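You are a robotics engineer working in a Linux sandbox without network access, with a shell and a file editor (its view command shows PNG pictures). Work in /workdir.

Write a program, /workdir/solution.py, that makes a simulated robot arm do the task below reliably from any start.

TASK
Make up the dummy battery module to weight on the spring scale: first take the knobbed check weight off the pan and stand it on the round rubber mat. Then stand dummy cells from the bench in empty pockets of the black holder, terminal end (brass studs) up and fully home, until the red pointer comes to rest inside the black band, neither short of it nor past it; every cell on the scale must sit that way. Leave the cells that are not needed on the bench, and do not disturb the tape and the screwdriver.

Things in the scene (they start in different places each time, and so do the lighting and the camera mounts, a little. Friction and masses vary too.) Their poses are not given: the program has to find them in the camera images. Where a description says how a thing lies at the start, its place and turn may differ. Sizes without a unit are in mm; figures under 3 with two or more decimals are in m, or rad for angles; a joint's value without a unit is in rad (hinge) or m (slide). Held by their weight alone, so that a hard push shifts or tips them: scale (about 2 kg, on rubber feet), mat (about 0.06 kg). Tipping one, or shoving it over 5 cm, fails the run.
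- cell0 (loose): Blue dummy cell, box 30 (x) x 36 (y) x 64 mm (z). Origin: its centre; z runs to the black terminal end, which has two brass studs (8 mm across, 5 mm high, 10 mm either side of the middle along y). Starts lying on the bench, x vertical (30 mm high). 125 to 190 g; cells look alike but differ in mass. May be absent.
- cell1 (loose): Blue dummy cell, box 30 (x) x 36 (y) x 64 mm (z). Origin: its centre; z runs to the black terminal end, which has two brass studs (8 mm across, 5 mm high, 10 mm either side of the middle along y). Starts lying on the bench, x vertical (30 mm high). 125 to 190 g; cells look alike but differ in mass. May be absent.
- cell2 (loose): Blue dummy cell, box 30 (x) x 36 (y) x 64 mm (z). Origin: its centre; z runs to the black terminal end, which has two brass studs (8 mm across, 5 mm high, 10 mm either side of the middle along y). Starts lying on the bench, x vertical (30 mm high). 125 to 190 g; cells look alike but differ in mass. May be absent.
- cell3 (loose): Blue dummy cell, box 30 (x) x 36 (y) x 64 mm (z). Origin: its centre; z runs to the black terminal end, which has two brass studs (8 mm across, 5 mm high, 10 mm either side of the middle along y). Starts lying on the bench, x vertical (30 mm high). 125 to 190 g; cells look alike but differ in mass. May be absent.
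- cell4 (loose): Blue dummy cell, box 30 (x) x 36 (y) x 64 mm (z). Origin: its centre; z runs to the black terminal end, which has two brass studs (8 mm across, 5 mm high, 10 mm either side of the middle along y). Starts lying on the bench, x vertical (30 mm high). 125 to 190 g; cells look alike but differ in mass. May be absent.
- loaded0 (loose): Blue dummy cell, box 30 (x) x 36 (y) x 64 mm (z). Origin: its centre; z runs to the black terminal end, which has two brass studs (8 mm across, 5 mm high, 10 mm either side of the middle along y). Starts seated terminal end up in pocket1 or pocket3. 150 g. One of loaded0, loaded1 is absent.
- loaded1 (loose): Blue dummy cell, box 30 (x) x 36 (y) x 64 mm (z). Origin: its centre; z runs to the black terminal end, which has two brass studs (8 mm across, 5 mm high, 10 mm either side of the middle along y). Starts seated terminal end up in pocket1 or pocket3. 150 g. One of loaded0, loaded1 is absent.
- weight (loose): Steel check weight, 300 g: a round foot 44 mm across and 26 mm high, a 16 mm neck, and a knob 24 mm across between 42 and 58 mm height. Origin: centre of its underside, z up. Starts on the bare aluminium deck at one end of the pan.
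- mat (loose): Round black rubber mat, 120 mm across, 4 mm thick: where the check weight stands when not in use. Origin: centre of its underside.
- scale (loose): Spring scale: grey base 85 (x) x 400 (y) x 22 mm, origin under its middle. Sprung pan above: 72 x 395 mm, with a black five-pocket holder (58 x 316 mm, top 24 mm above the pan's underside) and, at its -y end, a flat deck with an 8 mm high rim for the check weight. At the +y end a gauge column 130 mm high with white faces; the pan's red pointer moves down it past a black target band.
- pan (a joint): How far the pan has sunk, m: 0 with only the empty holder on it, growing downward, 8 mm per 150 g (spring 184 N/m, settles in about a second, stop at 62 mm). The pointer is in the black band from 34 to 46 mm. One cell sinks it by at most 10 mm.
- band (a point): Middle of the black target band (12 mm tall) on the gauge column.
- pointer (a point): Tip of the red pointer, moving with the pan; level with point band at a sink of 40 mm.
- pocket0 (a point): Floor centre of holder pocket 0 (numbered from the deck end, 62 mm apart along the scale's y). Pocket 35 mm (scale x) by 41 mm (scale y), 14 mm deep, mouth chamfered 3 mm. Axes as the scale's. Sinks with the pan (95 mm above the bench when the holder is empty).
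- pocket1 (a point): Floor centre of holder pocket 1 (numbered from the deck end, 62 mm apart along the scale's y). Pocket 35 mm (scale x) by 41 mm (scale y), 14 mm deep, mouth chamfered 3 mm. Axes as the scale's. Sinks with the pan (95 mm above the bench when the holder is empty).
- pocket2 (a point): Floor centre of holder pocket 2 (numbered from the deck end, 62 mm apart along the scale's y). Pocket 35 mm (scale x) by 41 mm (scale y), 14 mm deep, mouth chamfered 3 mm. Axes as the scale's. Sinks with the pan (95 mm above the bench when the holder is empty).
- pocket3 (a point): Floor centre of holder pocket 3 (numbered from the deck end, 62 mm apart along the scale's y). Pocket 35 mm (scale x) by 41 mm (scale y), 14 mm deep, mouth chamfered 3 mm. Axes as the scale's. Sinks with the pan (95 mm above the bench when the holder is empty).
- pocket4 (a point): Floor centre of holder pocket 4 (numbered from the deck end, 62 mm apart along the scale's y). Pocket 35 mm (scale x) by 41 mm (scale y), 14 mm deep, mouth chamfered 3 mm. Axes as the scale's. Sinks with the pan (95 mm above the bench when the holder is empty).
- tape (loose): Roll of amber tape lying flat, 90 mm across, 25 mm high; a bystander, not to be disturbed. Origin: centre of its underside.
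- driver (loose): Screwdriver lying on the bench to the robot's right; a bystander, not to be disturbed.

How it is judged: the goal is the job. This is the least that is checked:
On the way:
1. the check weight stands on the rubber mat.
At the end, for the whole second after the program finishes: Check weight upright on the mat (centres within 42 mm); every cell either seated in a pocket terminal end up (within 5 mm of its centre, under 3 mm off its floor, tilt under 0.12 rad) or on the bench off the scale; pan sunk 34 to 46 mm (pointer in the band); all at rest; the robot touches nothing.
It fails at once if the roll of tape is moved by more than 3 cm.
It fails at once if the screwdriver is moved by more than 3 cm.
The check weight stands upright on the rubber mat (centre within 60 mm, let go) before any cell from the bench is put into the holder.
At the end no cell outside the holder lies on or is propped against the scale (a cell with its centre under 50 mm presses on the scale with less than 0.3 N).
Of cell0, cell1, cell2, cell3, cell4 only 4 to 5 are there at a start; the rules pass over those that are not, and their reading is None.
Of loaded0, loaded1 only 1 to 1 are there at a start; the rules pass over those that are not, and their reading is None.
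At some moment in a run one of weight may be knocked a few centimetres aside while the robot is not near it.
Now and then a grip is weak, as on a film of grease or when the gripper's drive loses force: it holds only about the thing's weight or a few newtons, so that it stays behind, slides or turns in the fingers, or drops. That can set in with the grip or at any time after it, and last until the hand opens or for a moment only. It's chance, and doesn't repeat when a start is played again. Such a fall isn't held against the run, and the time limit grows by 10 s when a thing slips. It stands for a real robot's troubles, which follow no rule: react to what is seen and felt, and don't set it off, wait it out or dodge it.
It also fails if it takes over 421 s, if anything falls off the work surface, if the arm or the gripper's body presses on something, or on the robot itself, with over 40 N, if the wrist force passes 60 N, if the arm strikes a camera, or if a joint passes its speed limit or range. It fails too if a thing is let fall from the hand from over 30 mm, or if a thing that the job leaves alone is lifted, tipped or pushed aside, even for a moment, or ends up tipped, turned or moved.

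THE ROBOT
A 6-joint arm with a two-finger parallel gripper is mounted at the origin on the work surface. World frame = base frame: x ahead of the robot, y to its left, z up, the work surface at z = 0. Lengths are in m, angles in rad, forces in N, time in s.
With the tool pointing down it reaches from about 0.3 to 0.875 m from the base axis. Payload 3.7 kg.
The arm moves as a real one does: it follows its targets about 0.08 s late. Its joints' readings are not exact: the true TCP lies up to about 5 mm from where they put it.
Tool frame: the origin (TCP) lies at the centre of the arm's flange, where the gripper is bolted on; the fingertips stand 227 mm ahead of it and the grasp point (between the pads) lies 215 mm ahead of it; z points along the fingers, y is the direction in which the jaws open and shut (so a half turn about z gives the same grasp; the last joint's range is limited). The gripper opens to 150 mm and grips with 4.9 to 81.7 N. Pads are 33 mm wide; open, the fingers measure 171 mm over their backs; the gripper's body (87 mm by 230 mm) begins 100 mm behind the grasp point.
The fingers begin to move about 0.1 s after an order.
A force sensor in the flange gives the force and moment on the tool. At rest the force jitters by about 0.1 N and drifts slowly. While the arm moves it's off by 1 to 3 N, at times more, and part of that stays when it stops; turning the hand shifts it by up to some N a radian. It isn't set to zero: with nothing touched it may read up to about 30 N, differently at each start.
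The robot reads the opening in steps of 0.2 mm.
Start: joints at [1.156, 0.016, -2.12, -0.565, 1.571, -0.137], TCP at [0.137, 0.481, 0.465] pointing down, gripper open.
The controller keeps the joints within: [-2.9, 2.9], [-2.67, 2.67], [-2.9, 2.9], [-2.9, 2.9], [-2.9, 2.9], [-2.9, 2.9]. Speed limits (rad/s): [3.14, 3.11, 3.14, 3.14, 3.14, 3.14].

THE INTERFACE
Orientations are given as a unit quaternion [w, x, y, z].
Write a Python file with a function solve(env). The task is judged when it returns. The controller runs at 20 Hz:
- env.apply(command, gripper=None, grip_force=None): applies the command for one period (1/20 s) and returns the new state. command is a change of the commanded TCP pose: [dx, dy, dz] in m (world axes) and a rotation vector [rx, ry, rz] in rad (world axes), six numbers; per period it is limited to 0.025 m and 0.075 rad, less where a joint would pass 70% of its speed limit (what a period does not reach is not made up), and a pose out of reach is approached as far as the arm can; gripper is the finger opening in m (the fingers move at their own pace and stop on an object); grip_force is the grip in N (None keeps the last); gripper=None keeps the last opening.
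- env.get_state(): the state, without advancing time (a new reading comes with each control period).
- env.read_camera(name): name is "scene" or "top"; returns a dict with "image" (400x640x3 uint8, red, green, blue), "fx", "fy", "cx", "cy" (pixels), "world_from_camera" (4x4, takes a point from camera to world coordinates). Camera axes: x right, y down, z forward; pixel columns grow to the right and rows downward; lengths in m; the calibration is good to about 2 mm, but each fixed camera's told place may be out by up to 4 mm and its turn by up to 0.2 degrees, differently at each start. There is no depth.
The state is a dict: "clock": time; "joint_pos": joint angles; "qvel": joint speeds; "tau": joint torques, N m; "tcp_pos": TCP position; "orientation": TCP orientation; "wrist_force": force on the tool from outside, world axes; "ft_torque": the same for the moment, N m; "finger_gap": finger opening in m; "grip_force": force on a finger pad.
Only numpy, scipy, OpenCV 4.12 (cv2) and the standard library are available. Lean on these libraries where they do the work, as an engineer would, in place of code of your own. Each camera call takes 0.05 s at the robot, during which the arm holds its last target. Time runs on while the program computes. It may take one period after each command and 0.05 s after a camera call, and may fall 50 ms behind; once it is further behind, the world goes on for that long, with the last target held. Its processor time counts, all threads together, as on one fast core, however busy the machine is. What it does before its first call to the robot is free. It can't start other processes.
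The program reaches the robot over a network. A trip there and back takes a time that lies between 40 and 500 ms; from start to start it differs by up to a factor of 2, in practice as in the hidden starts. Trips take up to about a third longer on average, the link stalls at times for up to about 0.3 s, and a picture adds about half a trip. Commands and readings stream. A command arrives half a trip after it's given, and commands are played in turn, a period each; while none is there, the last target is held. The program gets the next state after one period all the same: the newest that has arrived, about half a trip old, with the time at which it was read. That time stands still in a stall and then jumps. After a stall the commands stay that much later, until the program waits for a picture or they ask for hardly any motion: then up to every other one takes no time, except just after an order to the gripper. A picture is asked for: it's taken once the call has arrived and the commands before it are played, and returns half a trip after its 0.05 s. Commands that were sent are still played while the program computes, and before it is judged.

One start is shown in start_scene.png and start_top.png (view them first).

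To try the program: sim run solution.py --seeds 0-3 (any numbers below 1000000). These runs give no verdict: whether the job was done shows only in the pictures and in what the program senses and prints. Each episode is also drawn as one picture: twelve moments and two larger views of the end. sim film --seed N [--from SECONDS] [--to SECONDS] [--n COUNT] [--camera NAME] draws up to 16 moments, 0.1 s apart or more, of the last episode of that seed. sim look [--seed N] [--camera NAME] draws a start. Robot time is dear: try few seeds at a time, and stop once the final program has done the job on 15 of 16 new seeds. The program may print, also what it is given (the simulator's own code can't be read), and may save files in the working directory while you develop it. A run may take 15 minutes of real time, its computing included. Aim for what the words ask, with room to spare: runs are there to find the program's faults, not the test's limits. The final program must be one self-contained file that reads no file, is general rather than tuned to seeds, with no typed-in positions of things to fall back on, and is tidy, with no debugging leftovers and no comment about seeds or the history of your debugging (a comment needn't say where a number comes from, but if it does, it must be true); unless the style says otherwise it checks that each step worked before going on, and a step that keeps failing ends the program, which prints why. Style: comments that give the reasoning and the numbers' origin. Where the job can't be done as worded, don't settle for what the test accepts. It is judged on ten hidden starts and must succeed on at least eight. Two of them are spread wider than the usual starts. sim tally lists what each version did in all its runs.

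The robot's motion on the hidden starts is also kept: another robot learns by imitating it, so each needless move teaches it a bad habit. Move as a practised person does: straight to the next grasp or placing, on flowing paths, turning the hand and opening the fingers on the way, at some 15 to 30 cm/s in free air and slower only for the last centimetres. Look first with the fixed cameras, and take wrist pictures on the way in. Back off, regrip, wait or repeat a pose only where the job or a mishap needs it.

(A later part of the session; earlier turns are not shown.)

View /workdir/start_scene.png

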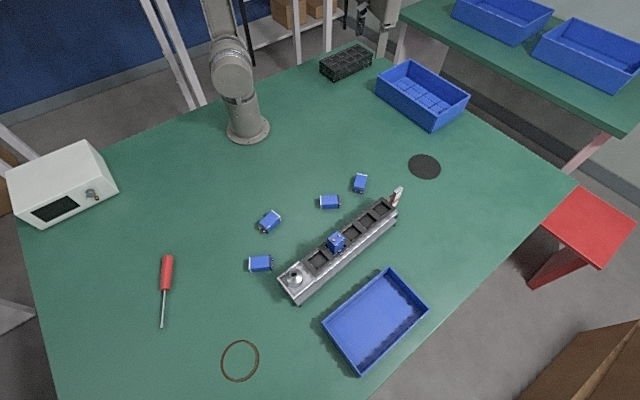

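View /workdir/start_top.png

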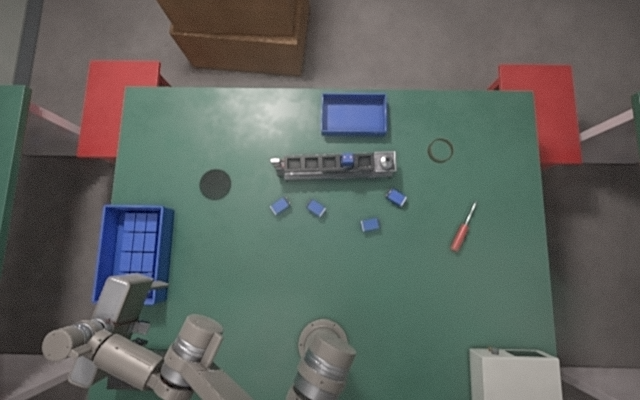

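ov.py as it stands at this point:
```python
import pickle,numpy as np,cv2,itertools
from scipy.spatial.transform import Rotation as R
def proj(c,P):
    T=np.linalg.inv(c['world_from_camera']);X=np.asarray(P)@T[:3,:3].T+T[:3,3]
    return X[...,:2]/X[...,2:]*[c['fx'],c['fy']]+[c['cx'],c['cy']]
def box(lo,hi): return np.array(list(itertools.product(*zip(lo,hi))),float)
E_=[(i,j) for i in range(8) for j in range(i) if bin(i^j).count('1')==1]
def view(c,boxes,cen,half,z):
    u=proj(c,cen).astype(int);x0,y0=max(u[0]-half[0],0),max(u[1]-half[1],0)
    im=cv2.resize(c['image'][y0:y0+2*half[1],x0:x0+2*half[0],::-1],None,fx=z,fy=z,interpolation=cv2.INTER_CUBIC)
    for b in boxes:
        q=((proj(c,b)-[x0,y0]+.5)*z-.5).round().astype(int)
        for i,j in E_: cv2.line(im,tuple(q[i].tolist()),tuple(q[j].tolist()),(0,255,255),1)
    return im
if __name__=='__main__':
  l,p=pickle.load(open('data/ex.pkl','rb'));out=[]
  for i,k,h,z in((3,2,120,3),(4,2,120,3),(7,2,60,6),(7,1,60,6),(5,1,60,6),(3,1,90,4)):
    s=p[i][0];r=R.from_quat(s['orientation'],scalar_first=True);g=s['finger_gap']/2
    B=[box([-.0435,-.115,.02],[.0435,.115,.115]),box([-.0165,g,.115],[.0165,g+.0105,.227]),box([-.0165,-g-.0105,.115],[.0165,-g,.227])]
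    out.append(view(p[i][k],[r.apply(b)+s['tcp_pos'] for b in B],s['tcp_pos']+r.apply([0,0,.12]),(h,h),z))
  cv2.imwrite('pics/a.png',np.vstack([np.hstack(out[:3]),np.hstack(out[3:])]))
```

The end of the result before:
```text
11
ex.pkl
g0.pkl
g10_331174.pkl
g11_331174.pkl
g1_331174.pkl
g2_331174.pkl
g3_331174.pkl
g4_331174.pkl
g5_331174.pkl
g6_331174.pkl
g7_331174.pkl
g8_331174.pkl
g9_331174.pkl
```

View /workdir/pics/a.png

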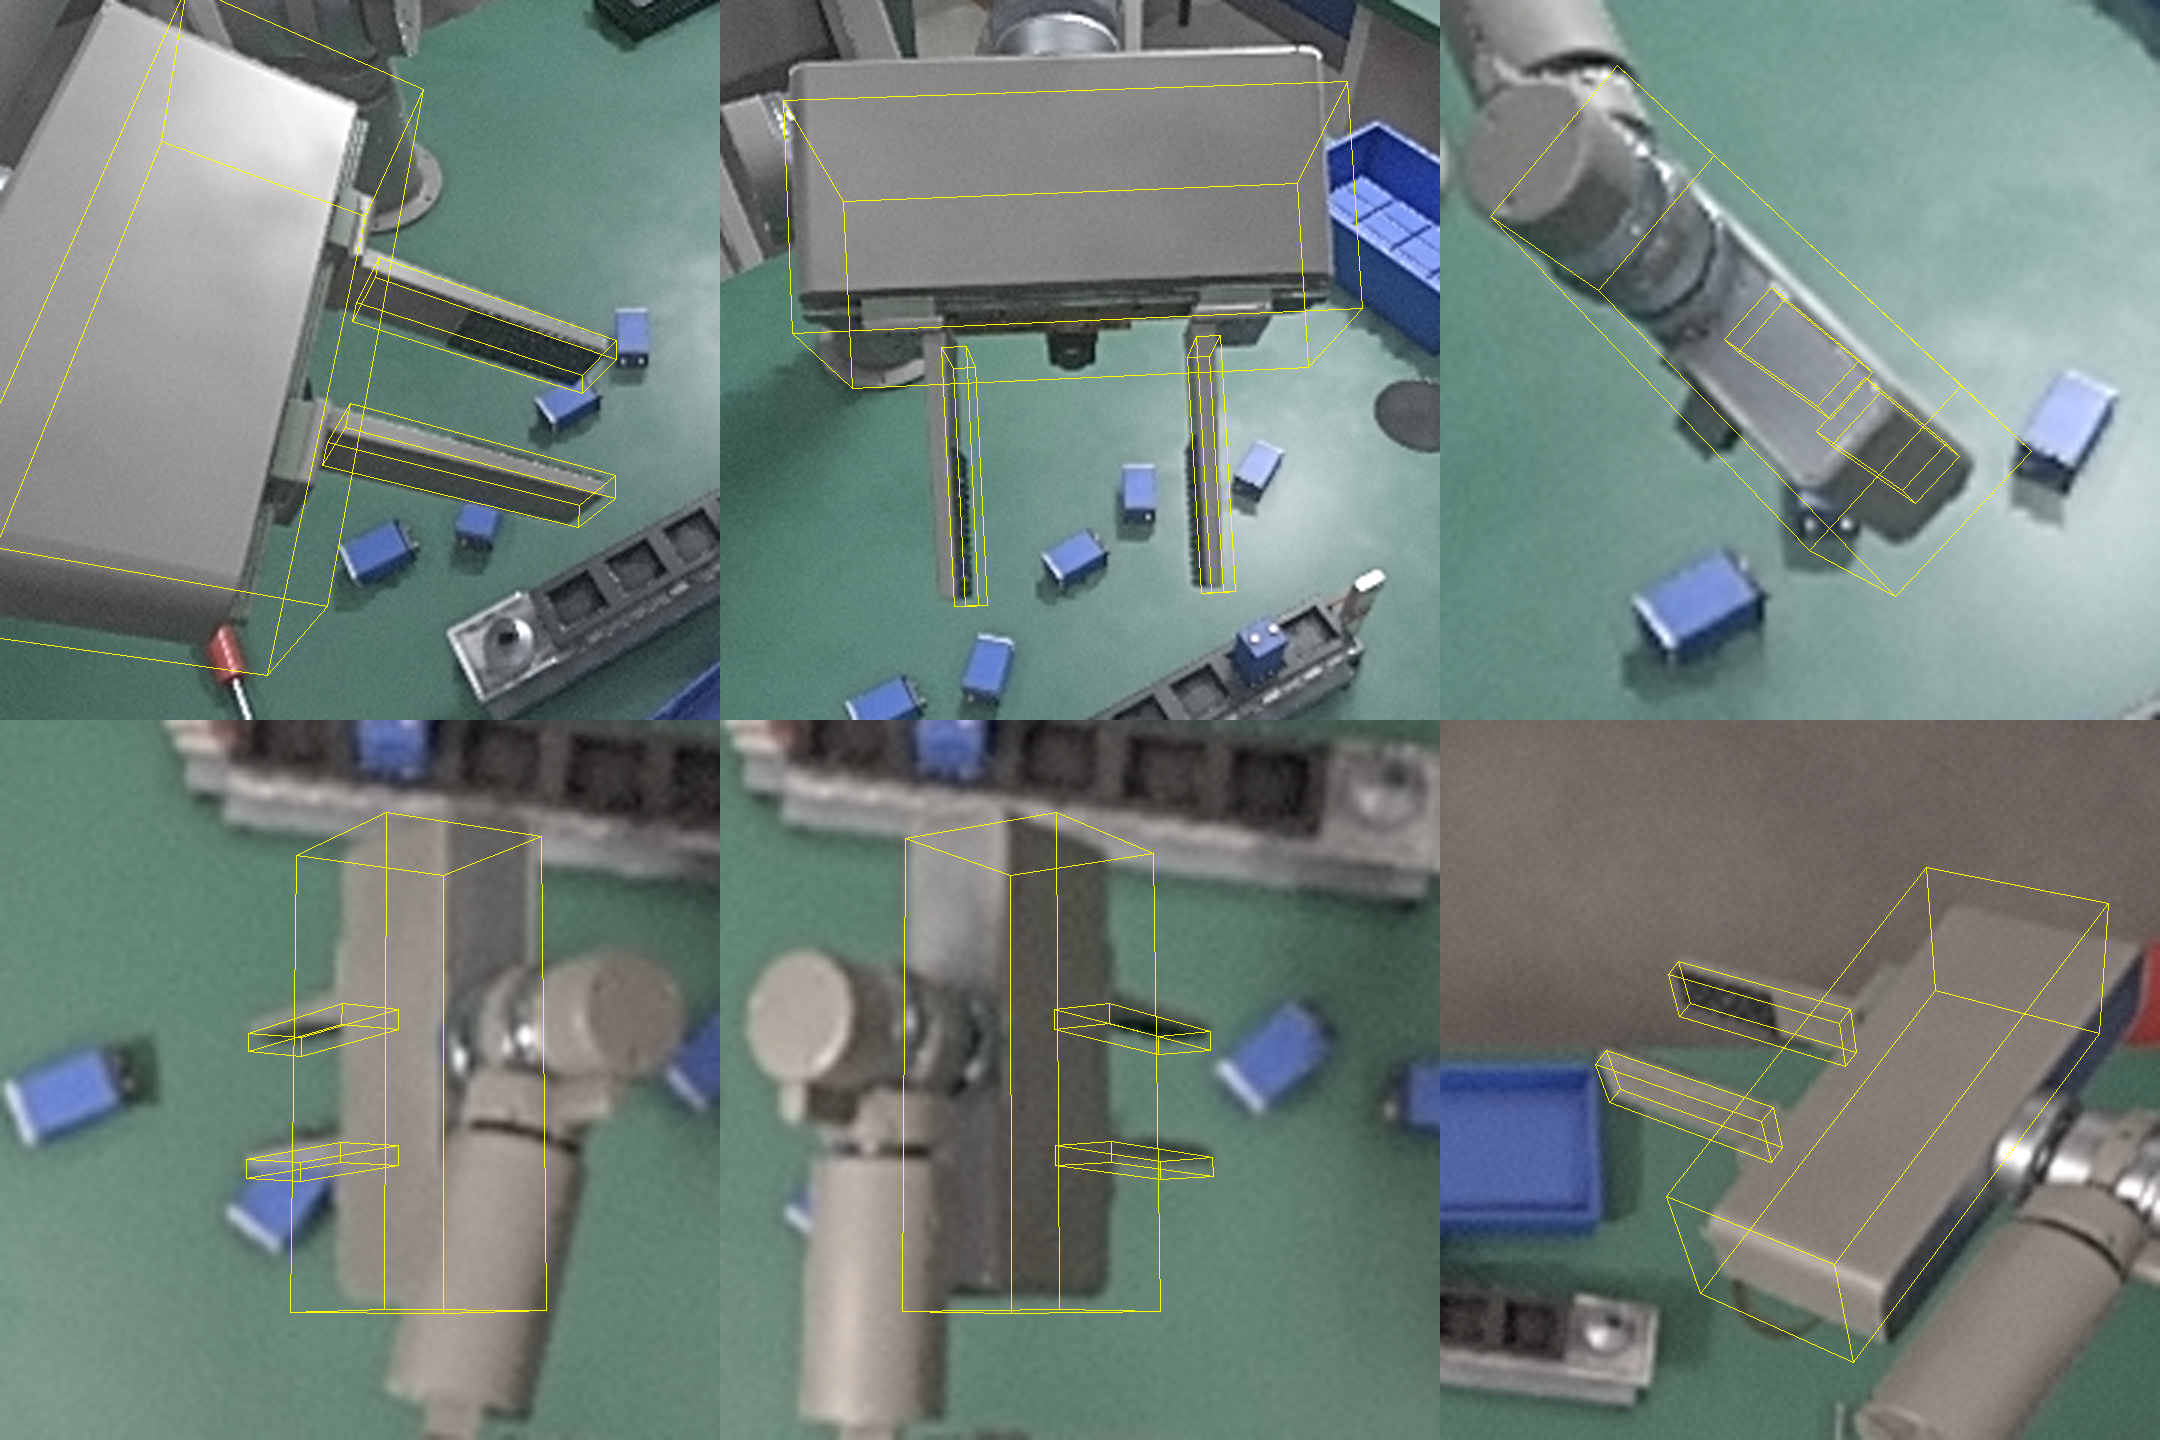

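```bash
cd /workdir; cat > t1.py <<'E'
import pickle,glob,numpy as np,cv2
from ov import *
fs=sorted(glob.glob('data/g*.pkl'),key=lambda f:int(f[6:].split('_')[0].split('.')[0]))
D=[pickle.load(open(f,'rb')) for f in fs]
def rect(c,z,x=(.52,.76),y=(-.3,.3),res=.0007):
    X,Y=np.meshgrid(np.arange(x[1],x[0],-res),np.arange(y[1],y[0],-res),indexing='ij')
    u=proj(c,np.dstack([X,Y,X*0+z])).astype(np.float32)
    return cv2.remap(c['image'],u,None,cv2.INTER_CUBIC)[...,::-1]
if __name__=='__main__':
  im=[np.hstack([rect(d[n][0],.085) for n in('top','scene')]) for d in D]
  cv2.imwrite('pics/a.png',np.vstack(im[:6]));cv2.imwrite('pics/b.png',np.vstack(im[6:]))
  o=[]
  for n,sl in(('top',np.s_[110:260,210:440]),('scene',np.s_[150:300,210:440])):
    I=D[5][n][0]['image'][sl].astype(float)
    o.append(np.hstack([np.clip(60+1.5*(I@[-.52,-.48,1]),0,255),np.clip(80+4*(I@[-.5,1,-.5]),0,255)]))
  cv2.imwrite('pics/c.png',cv2.resize(np.vstack(o),None,fx=4,fy=4,interpolation=0))
E
python3 t1.py
```

View /workdir/pics/a.png

View /workdir/pics/b.png

View /workdir/pics/c.png

```text
[ WARN:0@0.704] global loadsave.cpp:1063 imwrite_ Unsupported depth image for selected encoder is fallbacked to CV_8U.
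```

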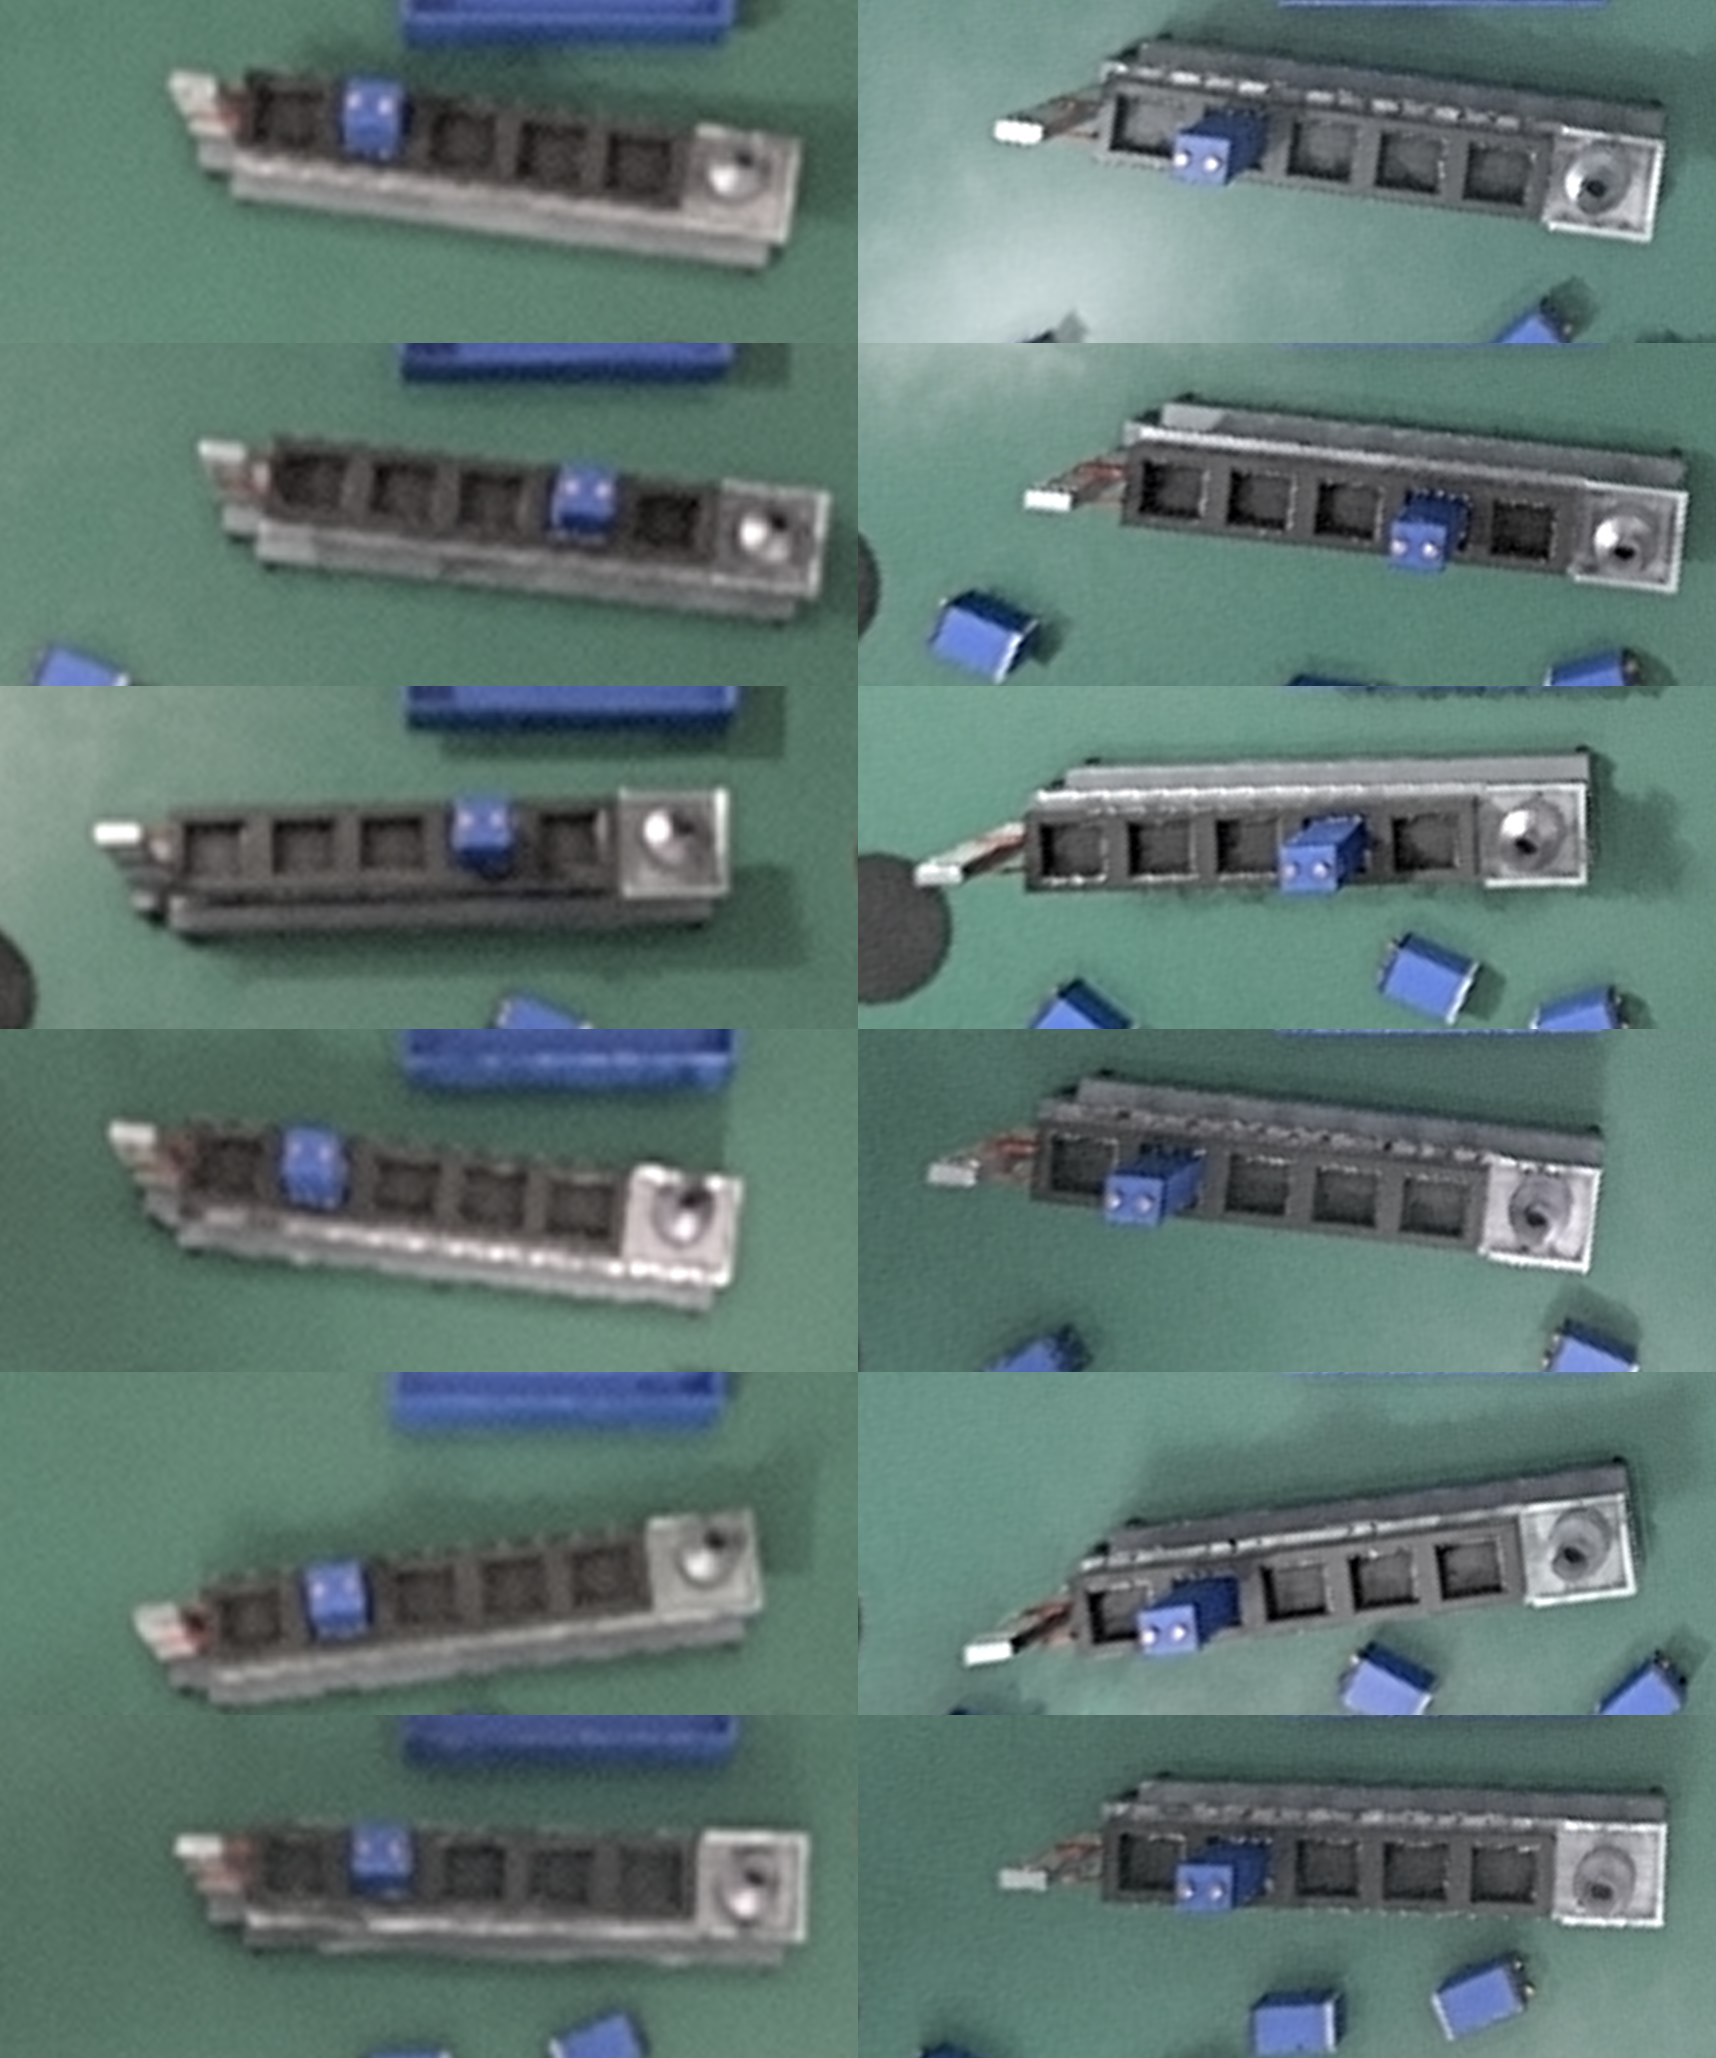

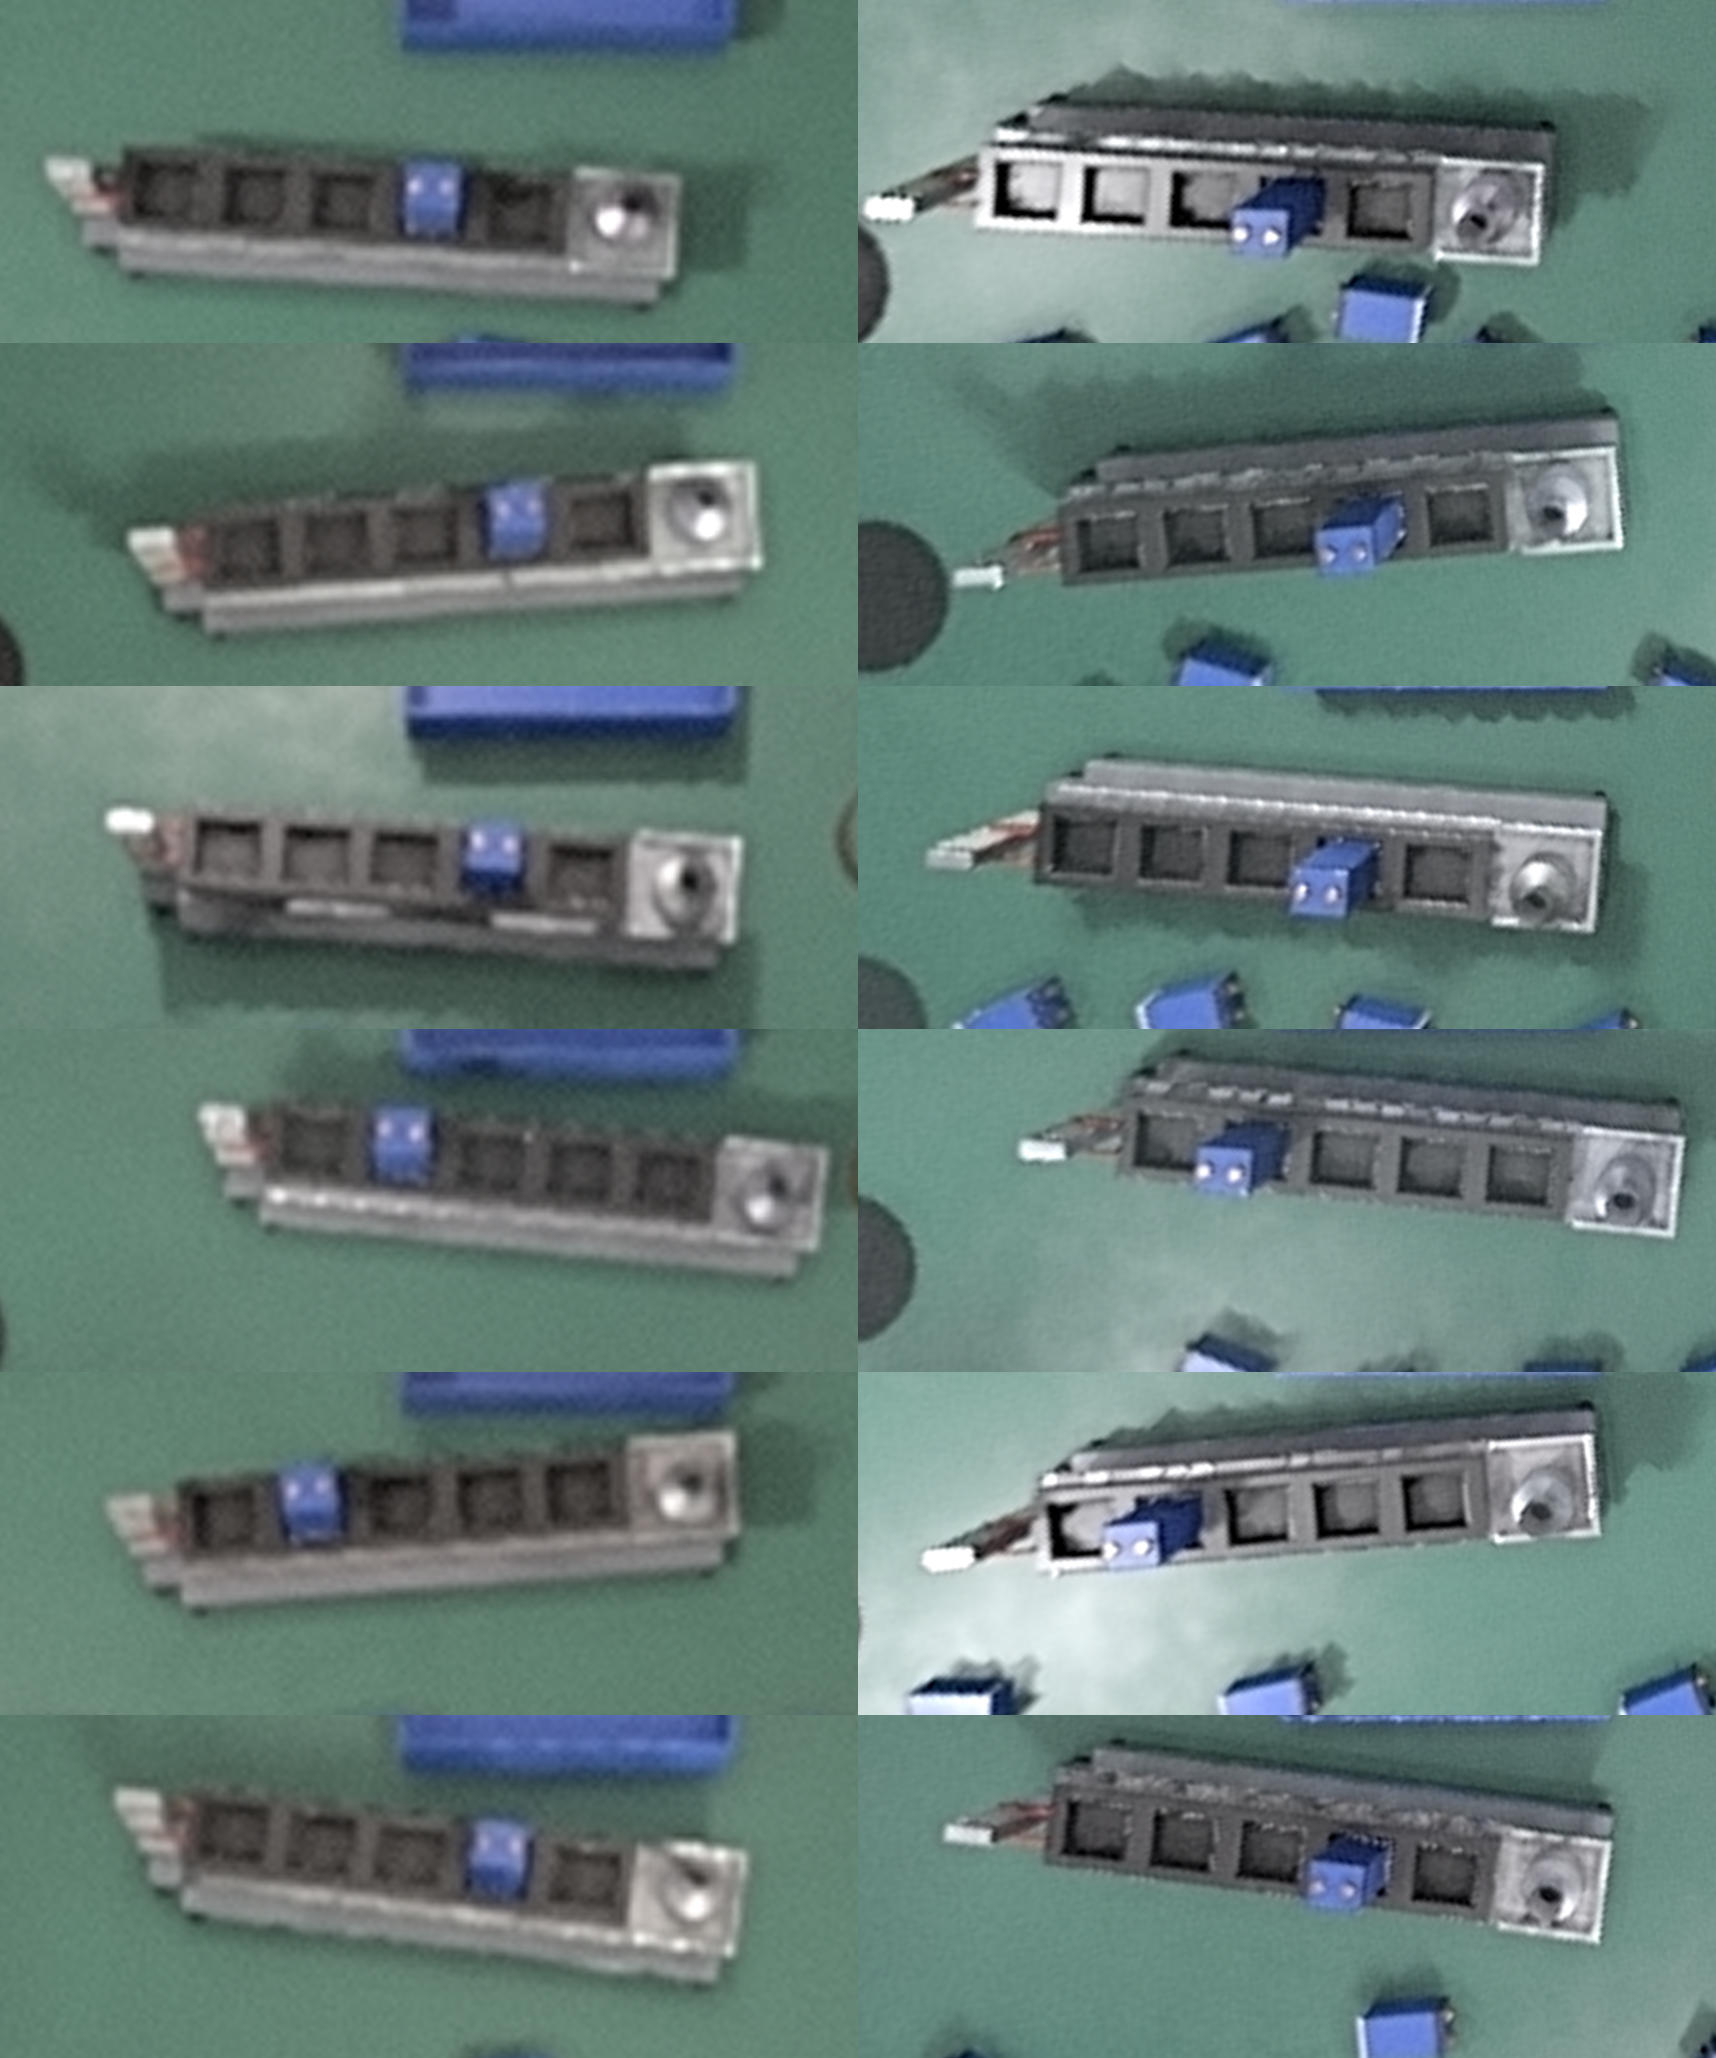

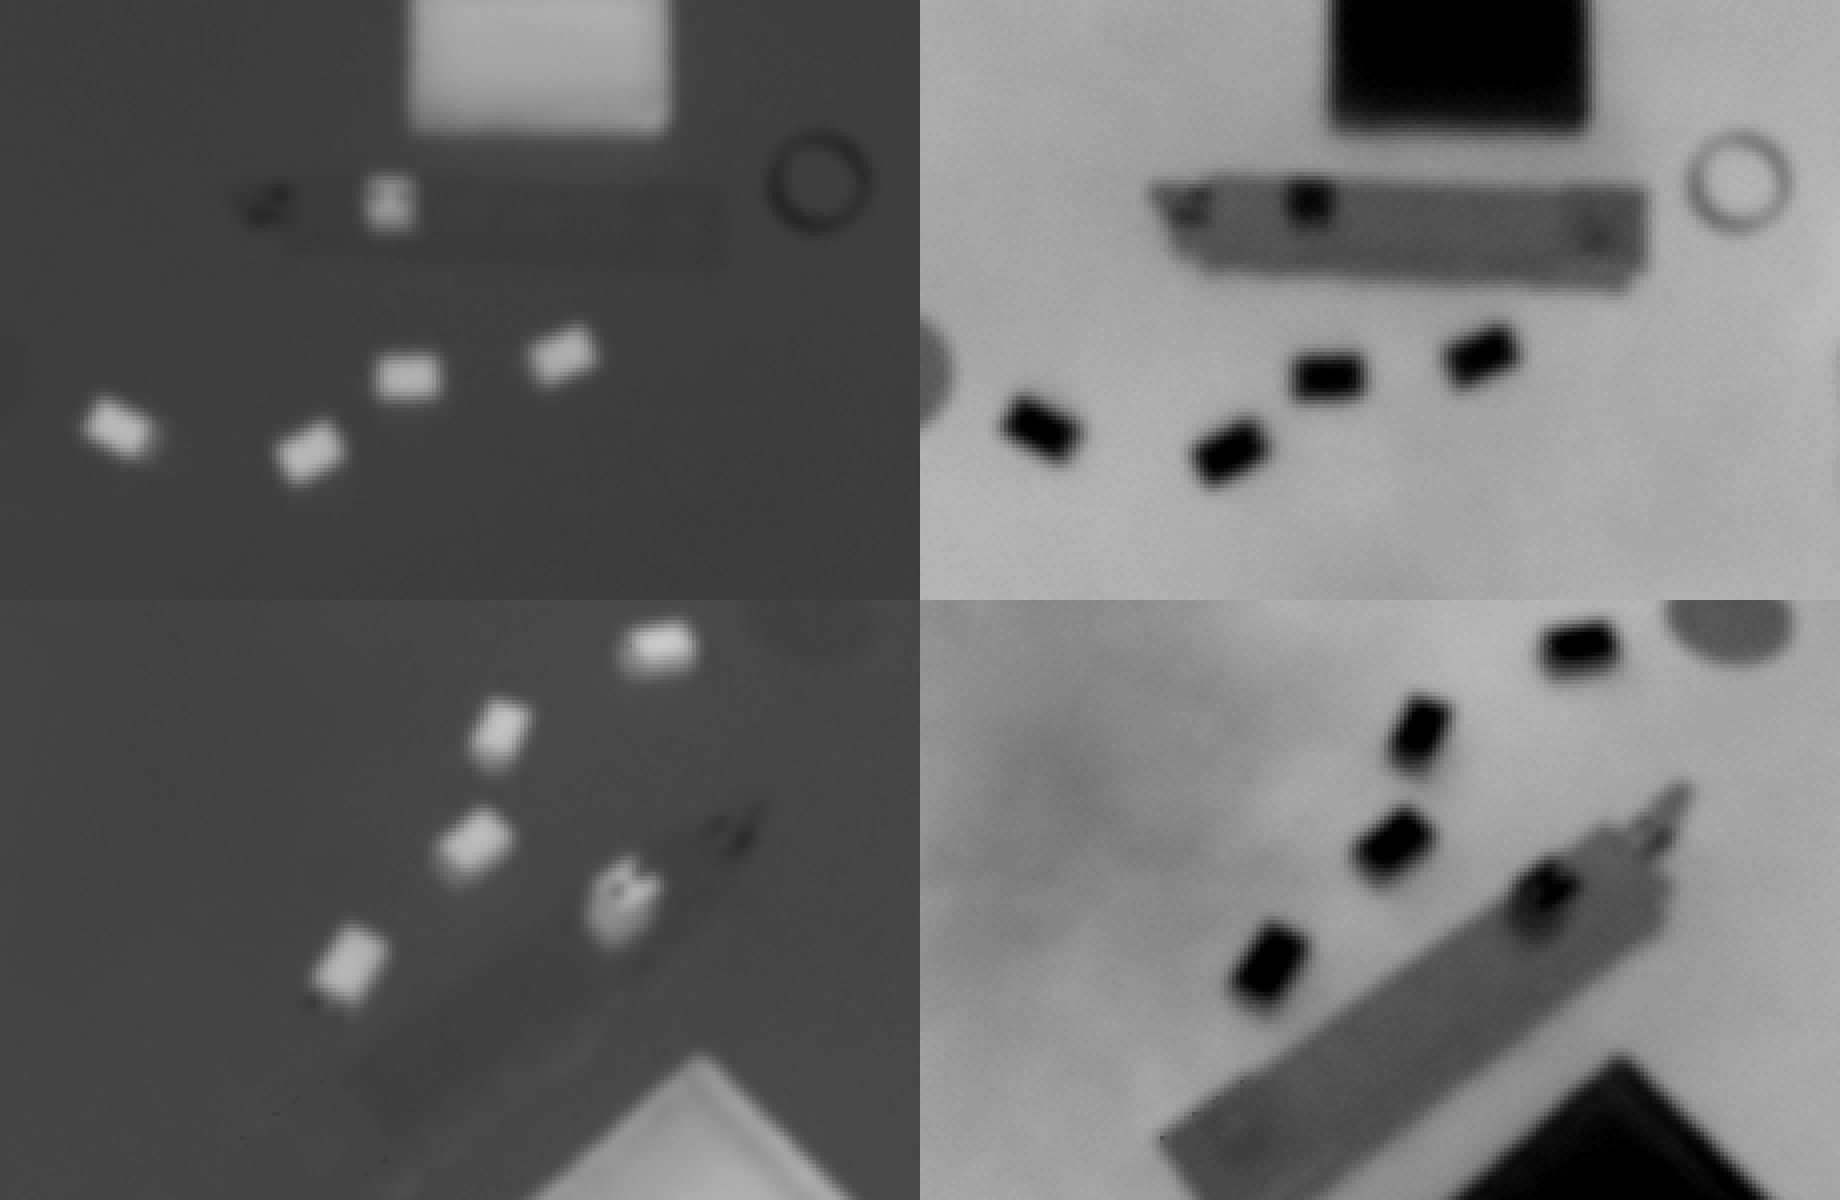

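```bash
cd /workdir; cat > vis.py <<'E'
import itertools
import cv2, numpy as np
from scipy.optimize import least_squares
from scipy.spatial.transform import Rotation
G=dict(white=.005,black=.003,blur=1.35,stud=.004)
CORNERS=np.array(list(itertools.product((-1,1),repeat=3)),float)
CELL=np.array([.015,.018,.032])
def rot(axis,a): return Rotation.from_rotvec(np.eye(3)['xyz'.index(axis)]*a).as_matrix()
LYING=rot('y',np.pi/2)
class View:
    def __init__(s,c):
        T=c['world_from_camera'];s.R=T[:3,:3];s.eye=T[:3,3].copy();s.f=np.array([c['fx'],c['fy']]);s.c=np.array([c['cx'],c['cy']])
        s.rgb=c['image'].astype(np.float32)
        g=s.rgb@np.float32([-.5,1,-.5])
        r,gr,b=np.median(s.rgb[g>15][::7],0)
        a=(gr-b)/(gr-r)
        s.blue=s.rgb@np.float32([-a,a-1,1]); s.green=g; s.luma=s.rgb@np.float32([.299,.587,.114])
    def project(s,P):
        X=(P-s.eye)@s.R;return X[...,:2]/X[...,2:]*s.f+s.c
    def ray(s,uv):
        d=(np.asarray(uv,float)-s.c)/s.f;return np.concatenate([d,np.ones_like(d[...,:1])],-1)@s.R.T
    def on_plane(s,uv,z):
        d=s.ray(uv);return s.eye+d*(z-s.eye[2])/d[...,2:]
RING=np.array([[np.cos(a),np.sin(a),0] for a in np.arange(12)*np.pi/6])
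def drum(r,z0,z1): return np.vstack([RING*r+[0,0,z0],RING*r+[0,0,z1]])
def cell_shapes(p,R,eye,l0):
    e=(eye-p)@R; out=[]
    studs=[(drum(G['stud'],.032,.037)+[0,y,0],l0+4) for y in(-.01,.01)]
    for k in range(3):
        if abs(e[k])>CELL[k]:
            F=CORNERS[CORNERS[:,k]==np.sign(e[k])]*CELL
            out.append((F,l0+k))
            if k<2:
                for lo,hi in((-1,G['white']-.032),(.032-G['black'],1)):
                    B=F.copy();B[:,2]=B[:,2].clip(lo,hi);out.append((B,1))
    out=out+studs if e[2]>.032 else studs+out
    return [(P@R.T+p,l) for P,l in out]
def cover(v,shapes,roi,K,S=6):
    x0,y0,x1,y1=roi;h,w=y1-y0,x1-x0
    L=np.zeros((h*S,w*S),np.uint8)
    for P,l in shapes:
        q=(((v.project(P)-[x0-.5,y0-.5])*S-.5)*16).round().astype(np.int32)
        cv2.fillConvexPoly(L,cv2.convexHull(q),l,shift=4)
    C=np.dstack([cv2.resize(cv2.compare(L,k,cv2.CMP_EQ),(w,h),interpolation=cv2.INTER_AREA) for k in range(K)]).astype(np.float32)/255
    return cv2.GaussianBlur(C,(0,0),G['blur'])
def roi_of(v,P,m):
    u=v.project(P);return (*(u.min(0)-m).astype(int),*(u.max(0)+m+1).astype(int))
def solve_ls(f,x0,steps,n=12):
    steps=np.array(steps);x0=np.array(x0,float)
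    g=lambda z:f(x0+z*steps)
    def J(z): return np.stack([(g(z+e/2)-g(z-e/2)) for e in np.eye(len(z))],1)
    r=least_squares(g,np.zeros(len(x0)),J,method='lm',max_nfev=n,ftol=2e-3,xtol=1e-3)
    return x0+r.x*steps,r.fun
def cell_res(v,p,R,roi,keep=None):
    C=cover(v,cell_shapes(p,R,v.eye,2),roi,7);A=C[...,2:].reshape(-1,5)[:,[0,1,2,4]]
    A=np.c_[A,np.ones(len(A))]
    y=v.blue[roi[1]:roi[3],roi[0]:roi[2]].ravel()
    if keep is not None:A=A[keep];y=y[keep]
    a=np.linalg.solve(A.T@A+1e-3*np.eye(5),A.T@y);cell_res.a=a
    return y-A@a
E
cat > t2.py <<'E'
from vis import *
from t1 import D
import time
def blobs(v):
    n,L,st,ce=cv2.connectedComponentsWithStats((v.blue>45).astype(np.uint8))
    out=[]
    for i in range(1,n):
        if 60<st[i,4]<600:
            yy,xx=np.nonzero(L==i);P=v.on_plane(np.c_[xx,yy],.025);c=P.mean(0)
            if .25<c[0]<.8 and abs(c[1])<.45: out.append(P)
    return out
cells=[];loaded=[]
for k,d in enumerate(D):
    V=[View(d[n][0]) for n in('top','scene')];d['V']=V
    for P in blobs(V[0]):
        c=P.mean(0)
        if c[0]>.59: loaded.append((k,c));continue
        ax=np.linalg.svd((P-c)[:,:2],full_matrices=False)[2][0];ax=np.r_[ax,0]
        lum=lambda s:max(V[0].luma[tuple(V[0].project(c+[0,0,.005]+ax*s*t).round().astype(int)[::-1])] for t in(.026,.029,.032))
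        if lum(1)>lum(-1):ax=-ax
        cells.append((k,np.r_[c[:2],np.arctan2(ax[1],ax[0])]))
def fit(k,x,i):
    v=D[k]['V'][i];roi=roi_of(v,CORNERS*CELL@(rot('z',x[2])@LYING).T+[x[0],x[1],.015],4)
    return solve_ls(lambda x:cell_res(v,np.r_[x[:2],.015],rot('z',x[2])@LYING,roi),x,[.001,.001,.04]),roi
if __name__=='__main__':
  t=time.time();R=[]
  for k,x in cells:
    (a,ra),roa=fit(k,x,0);aa=cell_res.a;(b,rb),rob=fit(k,a,1);R.append((k,a,b,roa,rob))
    print(k,a.round(3),((b-a)*1e3).round(1),ra.std().round(1),rb.std().round(1),aa.round(),cell_res.a.round())
  print((time.time()-t)/len(cells))
  for key,vals in(('blur',(1.1,1.25,1.4,1.55,1.7)),('white',(.002,.003,.004,.005,.006,.007)),('black',(0.0001,.001,.002,.003,.004,.006))):
    best=[]
    for val in vals:
        G[key]=val;e=np.mean([[fit(k,x,i)[0][1].var() for i,x in enumerate((a,b))] for k,a,b,_,_ in R[::3]],0);print(key,val,e);best.append(e.sum())
    G[key]=vals[np.argmin(best)]
E
OMP_NUM_THREADS=1 python3 t2.py
```

```text
0 [ 0.492 -0.154 -0.861] [-8.8 -0.7 -7.4] 2.7 2.3 [ 78. 141.  43.  41.   1.] [82. 39. 31. -4.  1.]
0 [ 0.471  0.239 -1.176] [-9.8  2.  -5.8] 2.7 1.7 [82. 50. 18. -8.  0.] [ 51.  23.  27. -16.   4.]
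0 [ 0.465 -0.26   1.415] [-8.2 -2.2  9.5] 2.8 2.7 [76. 53. 48. -2.  1.] [83. 37. 48. 18.  1.]
0 [ 0.439 -0.006  1.518] [-8.6 -0.9  3.4] 3.4 2.3 [ 80.  66.   0. -11.   1.] [78. 31. 22.  3.  1.]
0 [ 0.412  0.107 -0.66 ] [-10.3   0.8  22.6] 2.7 2.3 [78. 52.  0. 12.  0.] [ 67.  88.  32. -20.   3.]
1 [0.533 0.256 1.17 ] [-6.6  0.7 32.7] 2.5 3.2 [77. 80. 26. 61. -0.] [ 90.  40.  30. -67.   1.]
1 [ 0.488 -0.208 -1.319] [-5.2  2.7  8.4] 2.6 2.6 [76. 74. 44. 34.  2.] [87. 53. 23. -6.  1.]
1 [ 0.471 -0.005  1.446] [-5.1  1.5  8.2] 3.0 2.7 [77. 51.  0.  5.  1.] [91. 39. 32. 25.  1.]
1 [ 0.409 -0.271 -1.158] [-3.2  3.6  7.7] 2.8 2.8 [ 78. 278.  41.  31.   1.] [89. 61. 24.  2.  1.]
2 [ 0.527 -0.083  1.129] [-0.   3.  32.8] 2.7 3.1 [76. 54.  0. 47.  1.] [93. 45. 62. 16.  1.]
2 [0.486 0.183 0.872] [ 0.   0.3 33.2] 4.2 3.8 [ 78.   0.  27. -36.   1.] [100.  43.  40.   8.   1.]
2 [ 0.487 -0.198 -1.268] [-0.6  3.4 -9.9] 2.7 2.7 [77. 77. 34. 23.  1.] [91. 65. 34. -2.  0.]
2 [ 0.41   0.143 -0.987] [ -0.1   1.3 -29.5] 4.5 3.2 [ 77.  52.  16. -17.   2.] [ 99.  54.  35. -21.   1.]
2 [ 0.393 -0.323 -1.274] [ 1.2  3.5 -0.9] 2.8 3.2 [ 73. 204.  38.  29.   1.] [93. 70. 27.  6.  0.]
3 [ 0.488  0.216 -1.082] [-3.1  4.1  5.5] 2.5 2.3 [72. 42. 11.  5.  0.] [ 73.  37.  38. -18.   1.]
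3 [ 0.491 -0.21   1.181] [  0.6   1.  -27.2] 3.3 2.4 [ 84.  68.  33. -14.   1.] [75. 28. 23. -0.  2.]
3 [ 0.42  -0.018 -1.36 ] [-1.3  2.6 20.4] 3.6 2.3 [ 82.  85.   0. -22.   1.] [82. 32. 27. -5.  1.]
3 [ 0.392 -0.263 -1.455] [0.6 1.9 7.2] 3.2 2.3 [ 82. 125.  19. -24.   1.] [59. 31. 52. -5.  2.]
4 [ 0.502 -0.042  1.096] [  3.8  -7.3 -18.8] 2.6 2.7 [ 74.  58.  60. -36.   1.] [69. 46. 54. 15.  1.]
4 [ 0.491 -0.234 -0.829] [  5.2  -6.4 -28.9] 2.5 2.8 [72.  0. 55. 19.  1.] [83. 38. 35. -1.  1.]
4 [0.45  0.279 1.114] [ 5.4 -8.1 20.2] 2.9 3.3 [73.  0. 24. -6.  1.] [78. 47. 34. 34.  0.]
4 [ 0.411  0.13  -1.157] [  4.9  -5.2 -13.7] 2.4 2.3 [69. 47.  2.  4.  0.] [ 56.  26.  46. -28.   1.]
4 [ 0.401 -0.136 -0.973] [  5.5  -6.3 -10.7] 2.6 2.3 [ 69.   0.  27. -19.   0.] [ 72.  36.  31. -10.   1.]
5 [ 0.535 -0.123 -1.143] [  2.1   3.4 -29.6] 2.3 2.3 [68. 57. 36. 23.  1.] [ 70.  28.  20. -10.   1.]
5 [0.513 0.016 1.631] [ 2.7  2.7 -5.9] 2.9 2.3 [69. 39.  0. 23.  2.] [73. 31. 28.  0.  1.]
5 [0.461 0.278 1.098] [ 2.9  1.3 21.8] 2.5 2.7 [ 74. 116.  31.  53.   1.] [82. 39. 41. 16.  1.]
5 [ 0.442  0.106 -1.046] [  2.2   2.7 -39. ] 2.8 2.3 [73. 58. 34. 11.  1.] [ 77.  30.  42. -16.   1.]
6 [ 0.512 -0.045  1.424] [ 0.7 -1.9  4.7] 3.5 2.5 [80. 55.  0.  5.  2.] [83. 35. 35. 19.  1.]
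6 [ 0.473  0.067 -1.2  ] [-0.1 -1.2 -5.9] 3.0 2.4 [83. 54.  0. 17.  1.] [84. 36. 36. -7.  1.]
6 [ 0.472 -0.315  1.493] [ 1.9 -2.3 13.5] 2.9 2.6 [ 77.  49.  49. -15.   2.] [87. 34. 89. 16.  1.]
6 [ 0.467  0.236 -1.273] [-1.1 -0.7  1. ] 2.6 1.9 [80. 43. 24. -6.  1.] [ 63.  25.  42. -21.   1.]
6 [ 0.459 -0.108 -0.776] [ 0.8 -0.7 -7.6] 12.8 3.2 [ 79. 116.  27. -49.   6.] [ 90.  40.  28. -19.   1.]
7 [0.482 0.078 1.256] [ 5.  -1.8  9.5] 2.8 3.9 [80. 74. 48. 18.  1.] [90. 36. 55. 26.  3.]
7 [ 0.466 -0.283  1.163] [  5.   -0.5 -21.3] 9.9 3.4 [82. 41.  7.  3.  4.] [87. 28. 30. 14.  2.]
7 [ 0.432  0.178 -1.165] [  4.9  -1.1 -14.1] 2.9 3.3 [79. 65. 24.  9.  1.] [ 89.  32.  58. -24.   2.]
7 [ 0.422 -0.044 -1.211] [ 4.6 -0.1 15.1] 3.3 2.4 [ 81. 122.  50.  -2.   1.] [92. 36. 44. -6.  1.]
7 [ 0.415 -0.211 -1.577] [5.2 1.5 9.2] 3.9 3.1 [ 77.  86.  10. -56.   2.] [87. 35. 42.  8.  1.]
8 [ 0.492  0.237 -1.14 ] [  0.3   3.  -17.5] 2.5 2.7 [78. 48. 31. -2.  1.] [ 87.  44.  44. -16.   2.]
8 [ 0.5    0.101 -1.353] [ 0.6  2.2 15.8] 3.1 2.7 [ 80.  47.   6. -27.   1.] [ 90.  58.  29. -21.   2.]
8 [ 0.483 -0.045  1.348] [ -0.7   2.4 -17.4] 2.9 2.6 [77. 54.  0.  8.  1.] [78. 63. 29.  3.  1.]
8 [ 0.468 -0.211 -1.132] [-1.4  2.9  5.8] 2.9 2.7 [ 78. 101.  21.  -6.   2.] [ 87.  62.  30. -20.   1.]
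8 [ 0.46  -0.341  0.914] [-1.3  1.7 13.7] 2.4 3.0 [78. 41. 42. 22.  1.] [88. 49. 62.  1.  2.]
9 [0.482 0.071 1.158] [ 0.8  2.3 31. ] 2.8 2.2 [ 73.  75.  38. -42.   2.] [41. 31. 21. 26.  2.]
9 [ 0.475 -0.309 -1.153] [ 3.   3.7 -9.1] 2.7 2.6 [71.  0. 43. 19.  2.] [81. 33. 21. -7.  1.]
9 [ 0.469 -0.184 -1.531] [  2.3   4.  -14.4] 2.9 2.3 [ 68.  73.  35. -12.   3.] [74. 31. 36.  7.  1.]
9 [ 0.456 -0.043 -1.232] [  1.6   3.9 -15.3] 2.8 2.2 [72. 61. 74.  2.  2.] [62. 27. 20. -4.  2.]
10 [ 0.504  0.039 -1.349] [-7.9  1.   3.6] 2.8 2.6 [80. 57.  0. 22.  2.] [81. 39. 36. -8.  1.]
10 [ 0.498 -0.263 -1.184] [-6.8  1.   4.1] 2.5 3.2 [74. 77. 40. 40.  1.] [99. 44. 43.  7. -0.]
10 [0.5   0.275 1.542] [-10.6   4.5  72.3] 3.1 4.5 [ 79.  59.  28. -35.   1.] [22. 34. 38.  0.  3.]
10 [ 0.426 -0.076 -0.977] [-7.2  1.2 -9.8] 2.8 3.0 [ 79. 110.  39.   0.   1.] [98. 44. 44.  5.  0.]
10 [ 0.385 -0.207  1.216] [-7.   0.4 22.4] 2.9 3.4 [77. 66. 30. 13.  1.] [100.  49.  38.  20.   0.]
11 [ 0.508 -0.064 -1.486] [ 1.6 -0.3 20.5] 3.0 2.6 [80. 63. 47. -4.  1.] [ 91.  44.  28. -13.   1.]
11 [ 0.466 -0.317  0.971] [ 2.1 -1.4 13.3] 2.6 2.9 [81. 59. 23. 21.  1.] [68. 43. 30.  5.  2.]
11 [0.453 0.268 0.898] [ 2.7 -3.1 19.5] 2.8 3.2 [80. 92. 42. 50.  1.] [90. 46. 56. 35.  1.]
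11 [ 0.398 -0.182 -0.985] [2.6 0.4 3.5] 3.0 2.6 [ 81. 274.  34. -22.   0.] [85. 45. 38. -4.  1.]
0.04619607491926713
blur 1.1 [22.23698253 12.88586432]
blur 1.25 [17.04141937  9.33107564]
blur 1.4 [13.0034113   6.75322651]
blur 1.55 [10.06009948  5.00037403]
blur 1.7 [8.14289523 3.98246964]
white 0.002 [11.10463204  7.02992825]
white 0.003 [9.83680315 5.65252556]
white 0.004 [8.81164032 4.6119918 ]
white 0.005 [8.14289523 3.98246964]
white 0.006 [7.82231758 3.71598798]
white 0.007 [7.86021314 3.82356211]
black 0.0001 [8.92115439 5.1454222 ]
black 0.001 [8.49370573 4.51435936]
black 0.002 [8.09170198 3.96449515]
black 0.003 [7.82231758 3.71598798]
black 0.004 [7.79500307 3.85165581]
black 0.006 [8.83410316 5.7467763 ]
```

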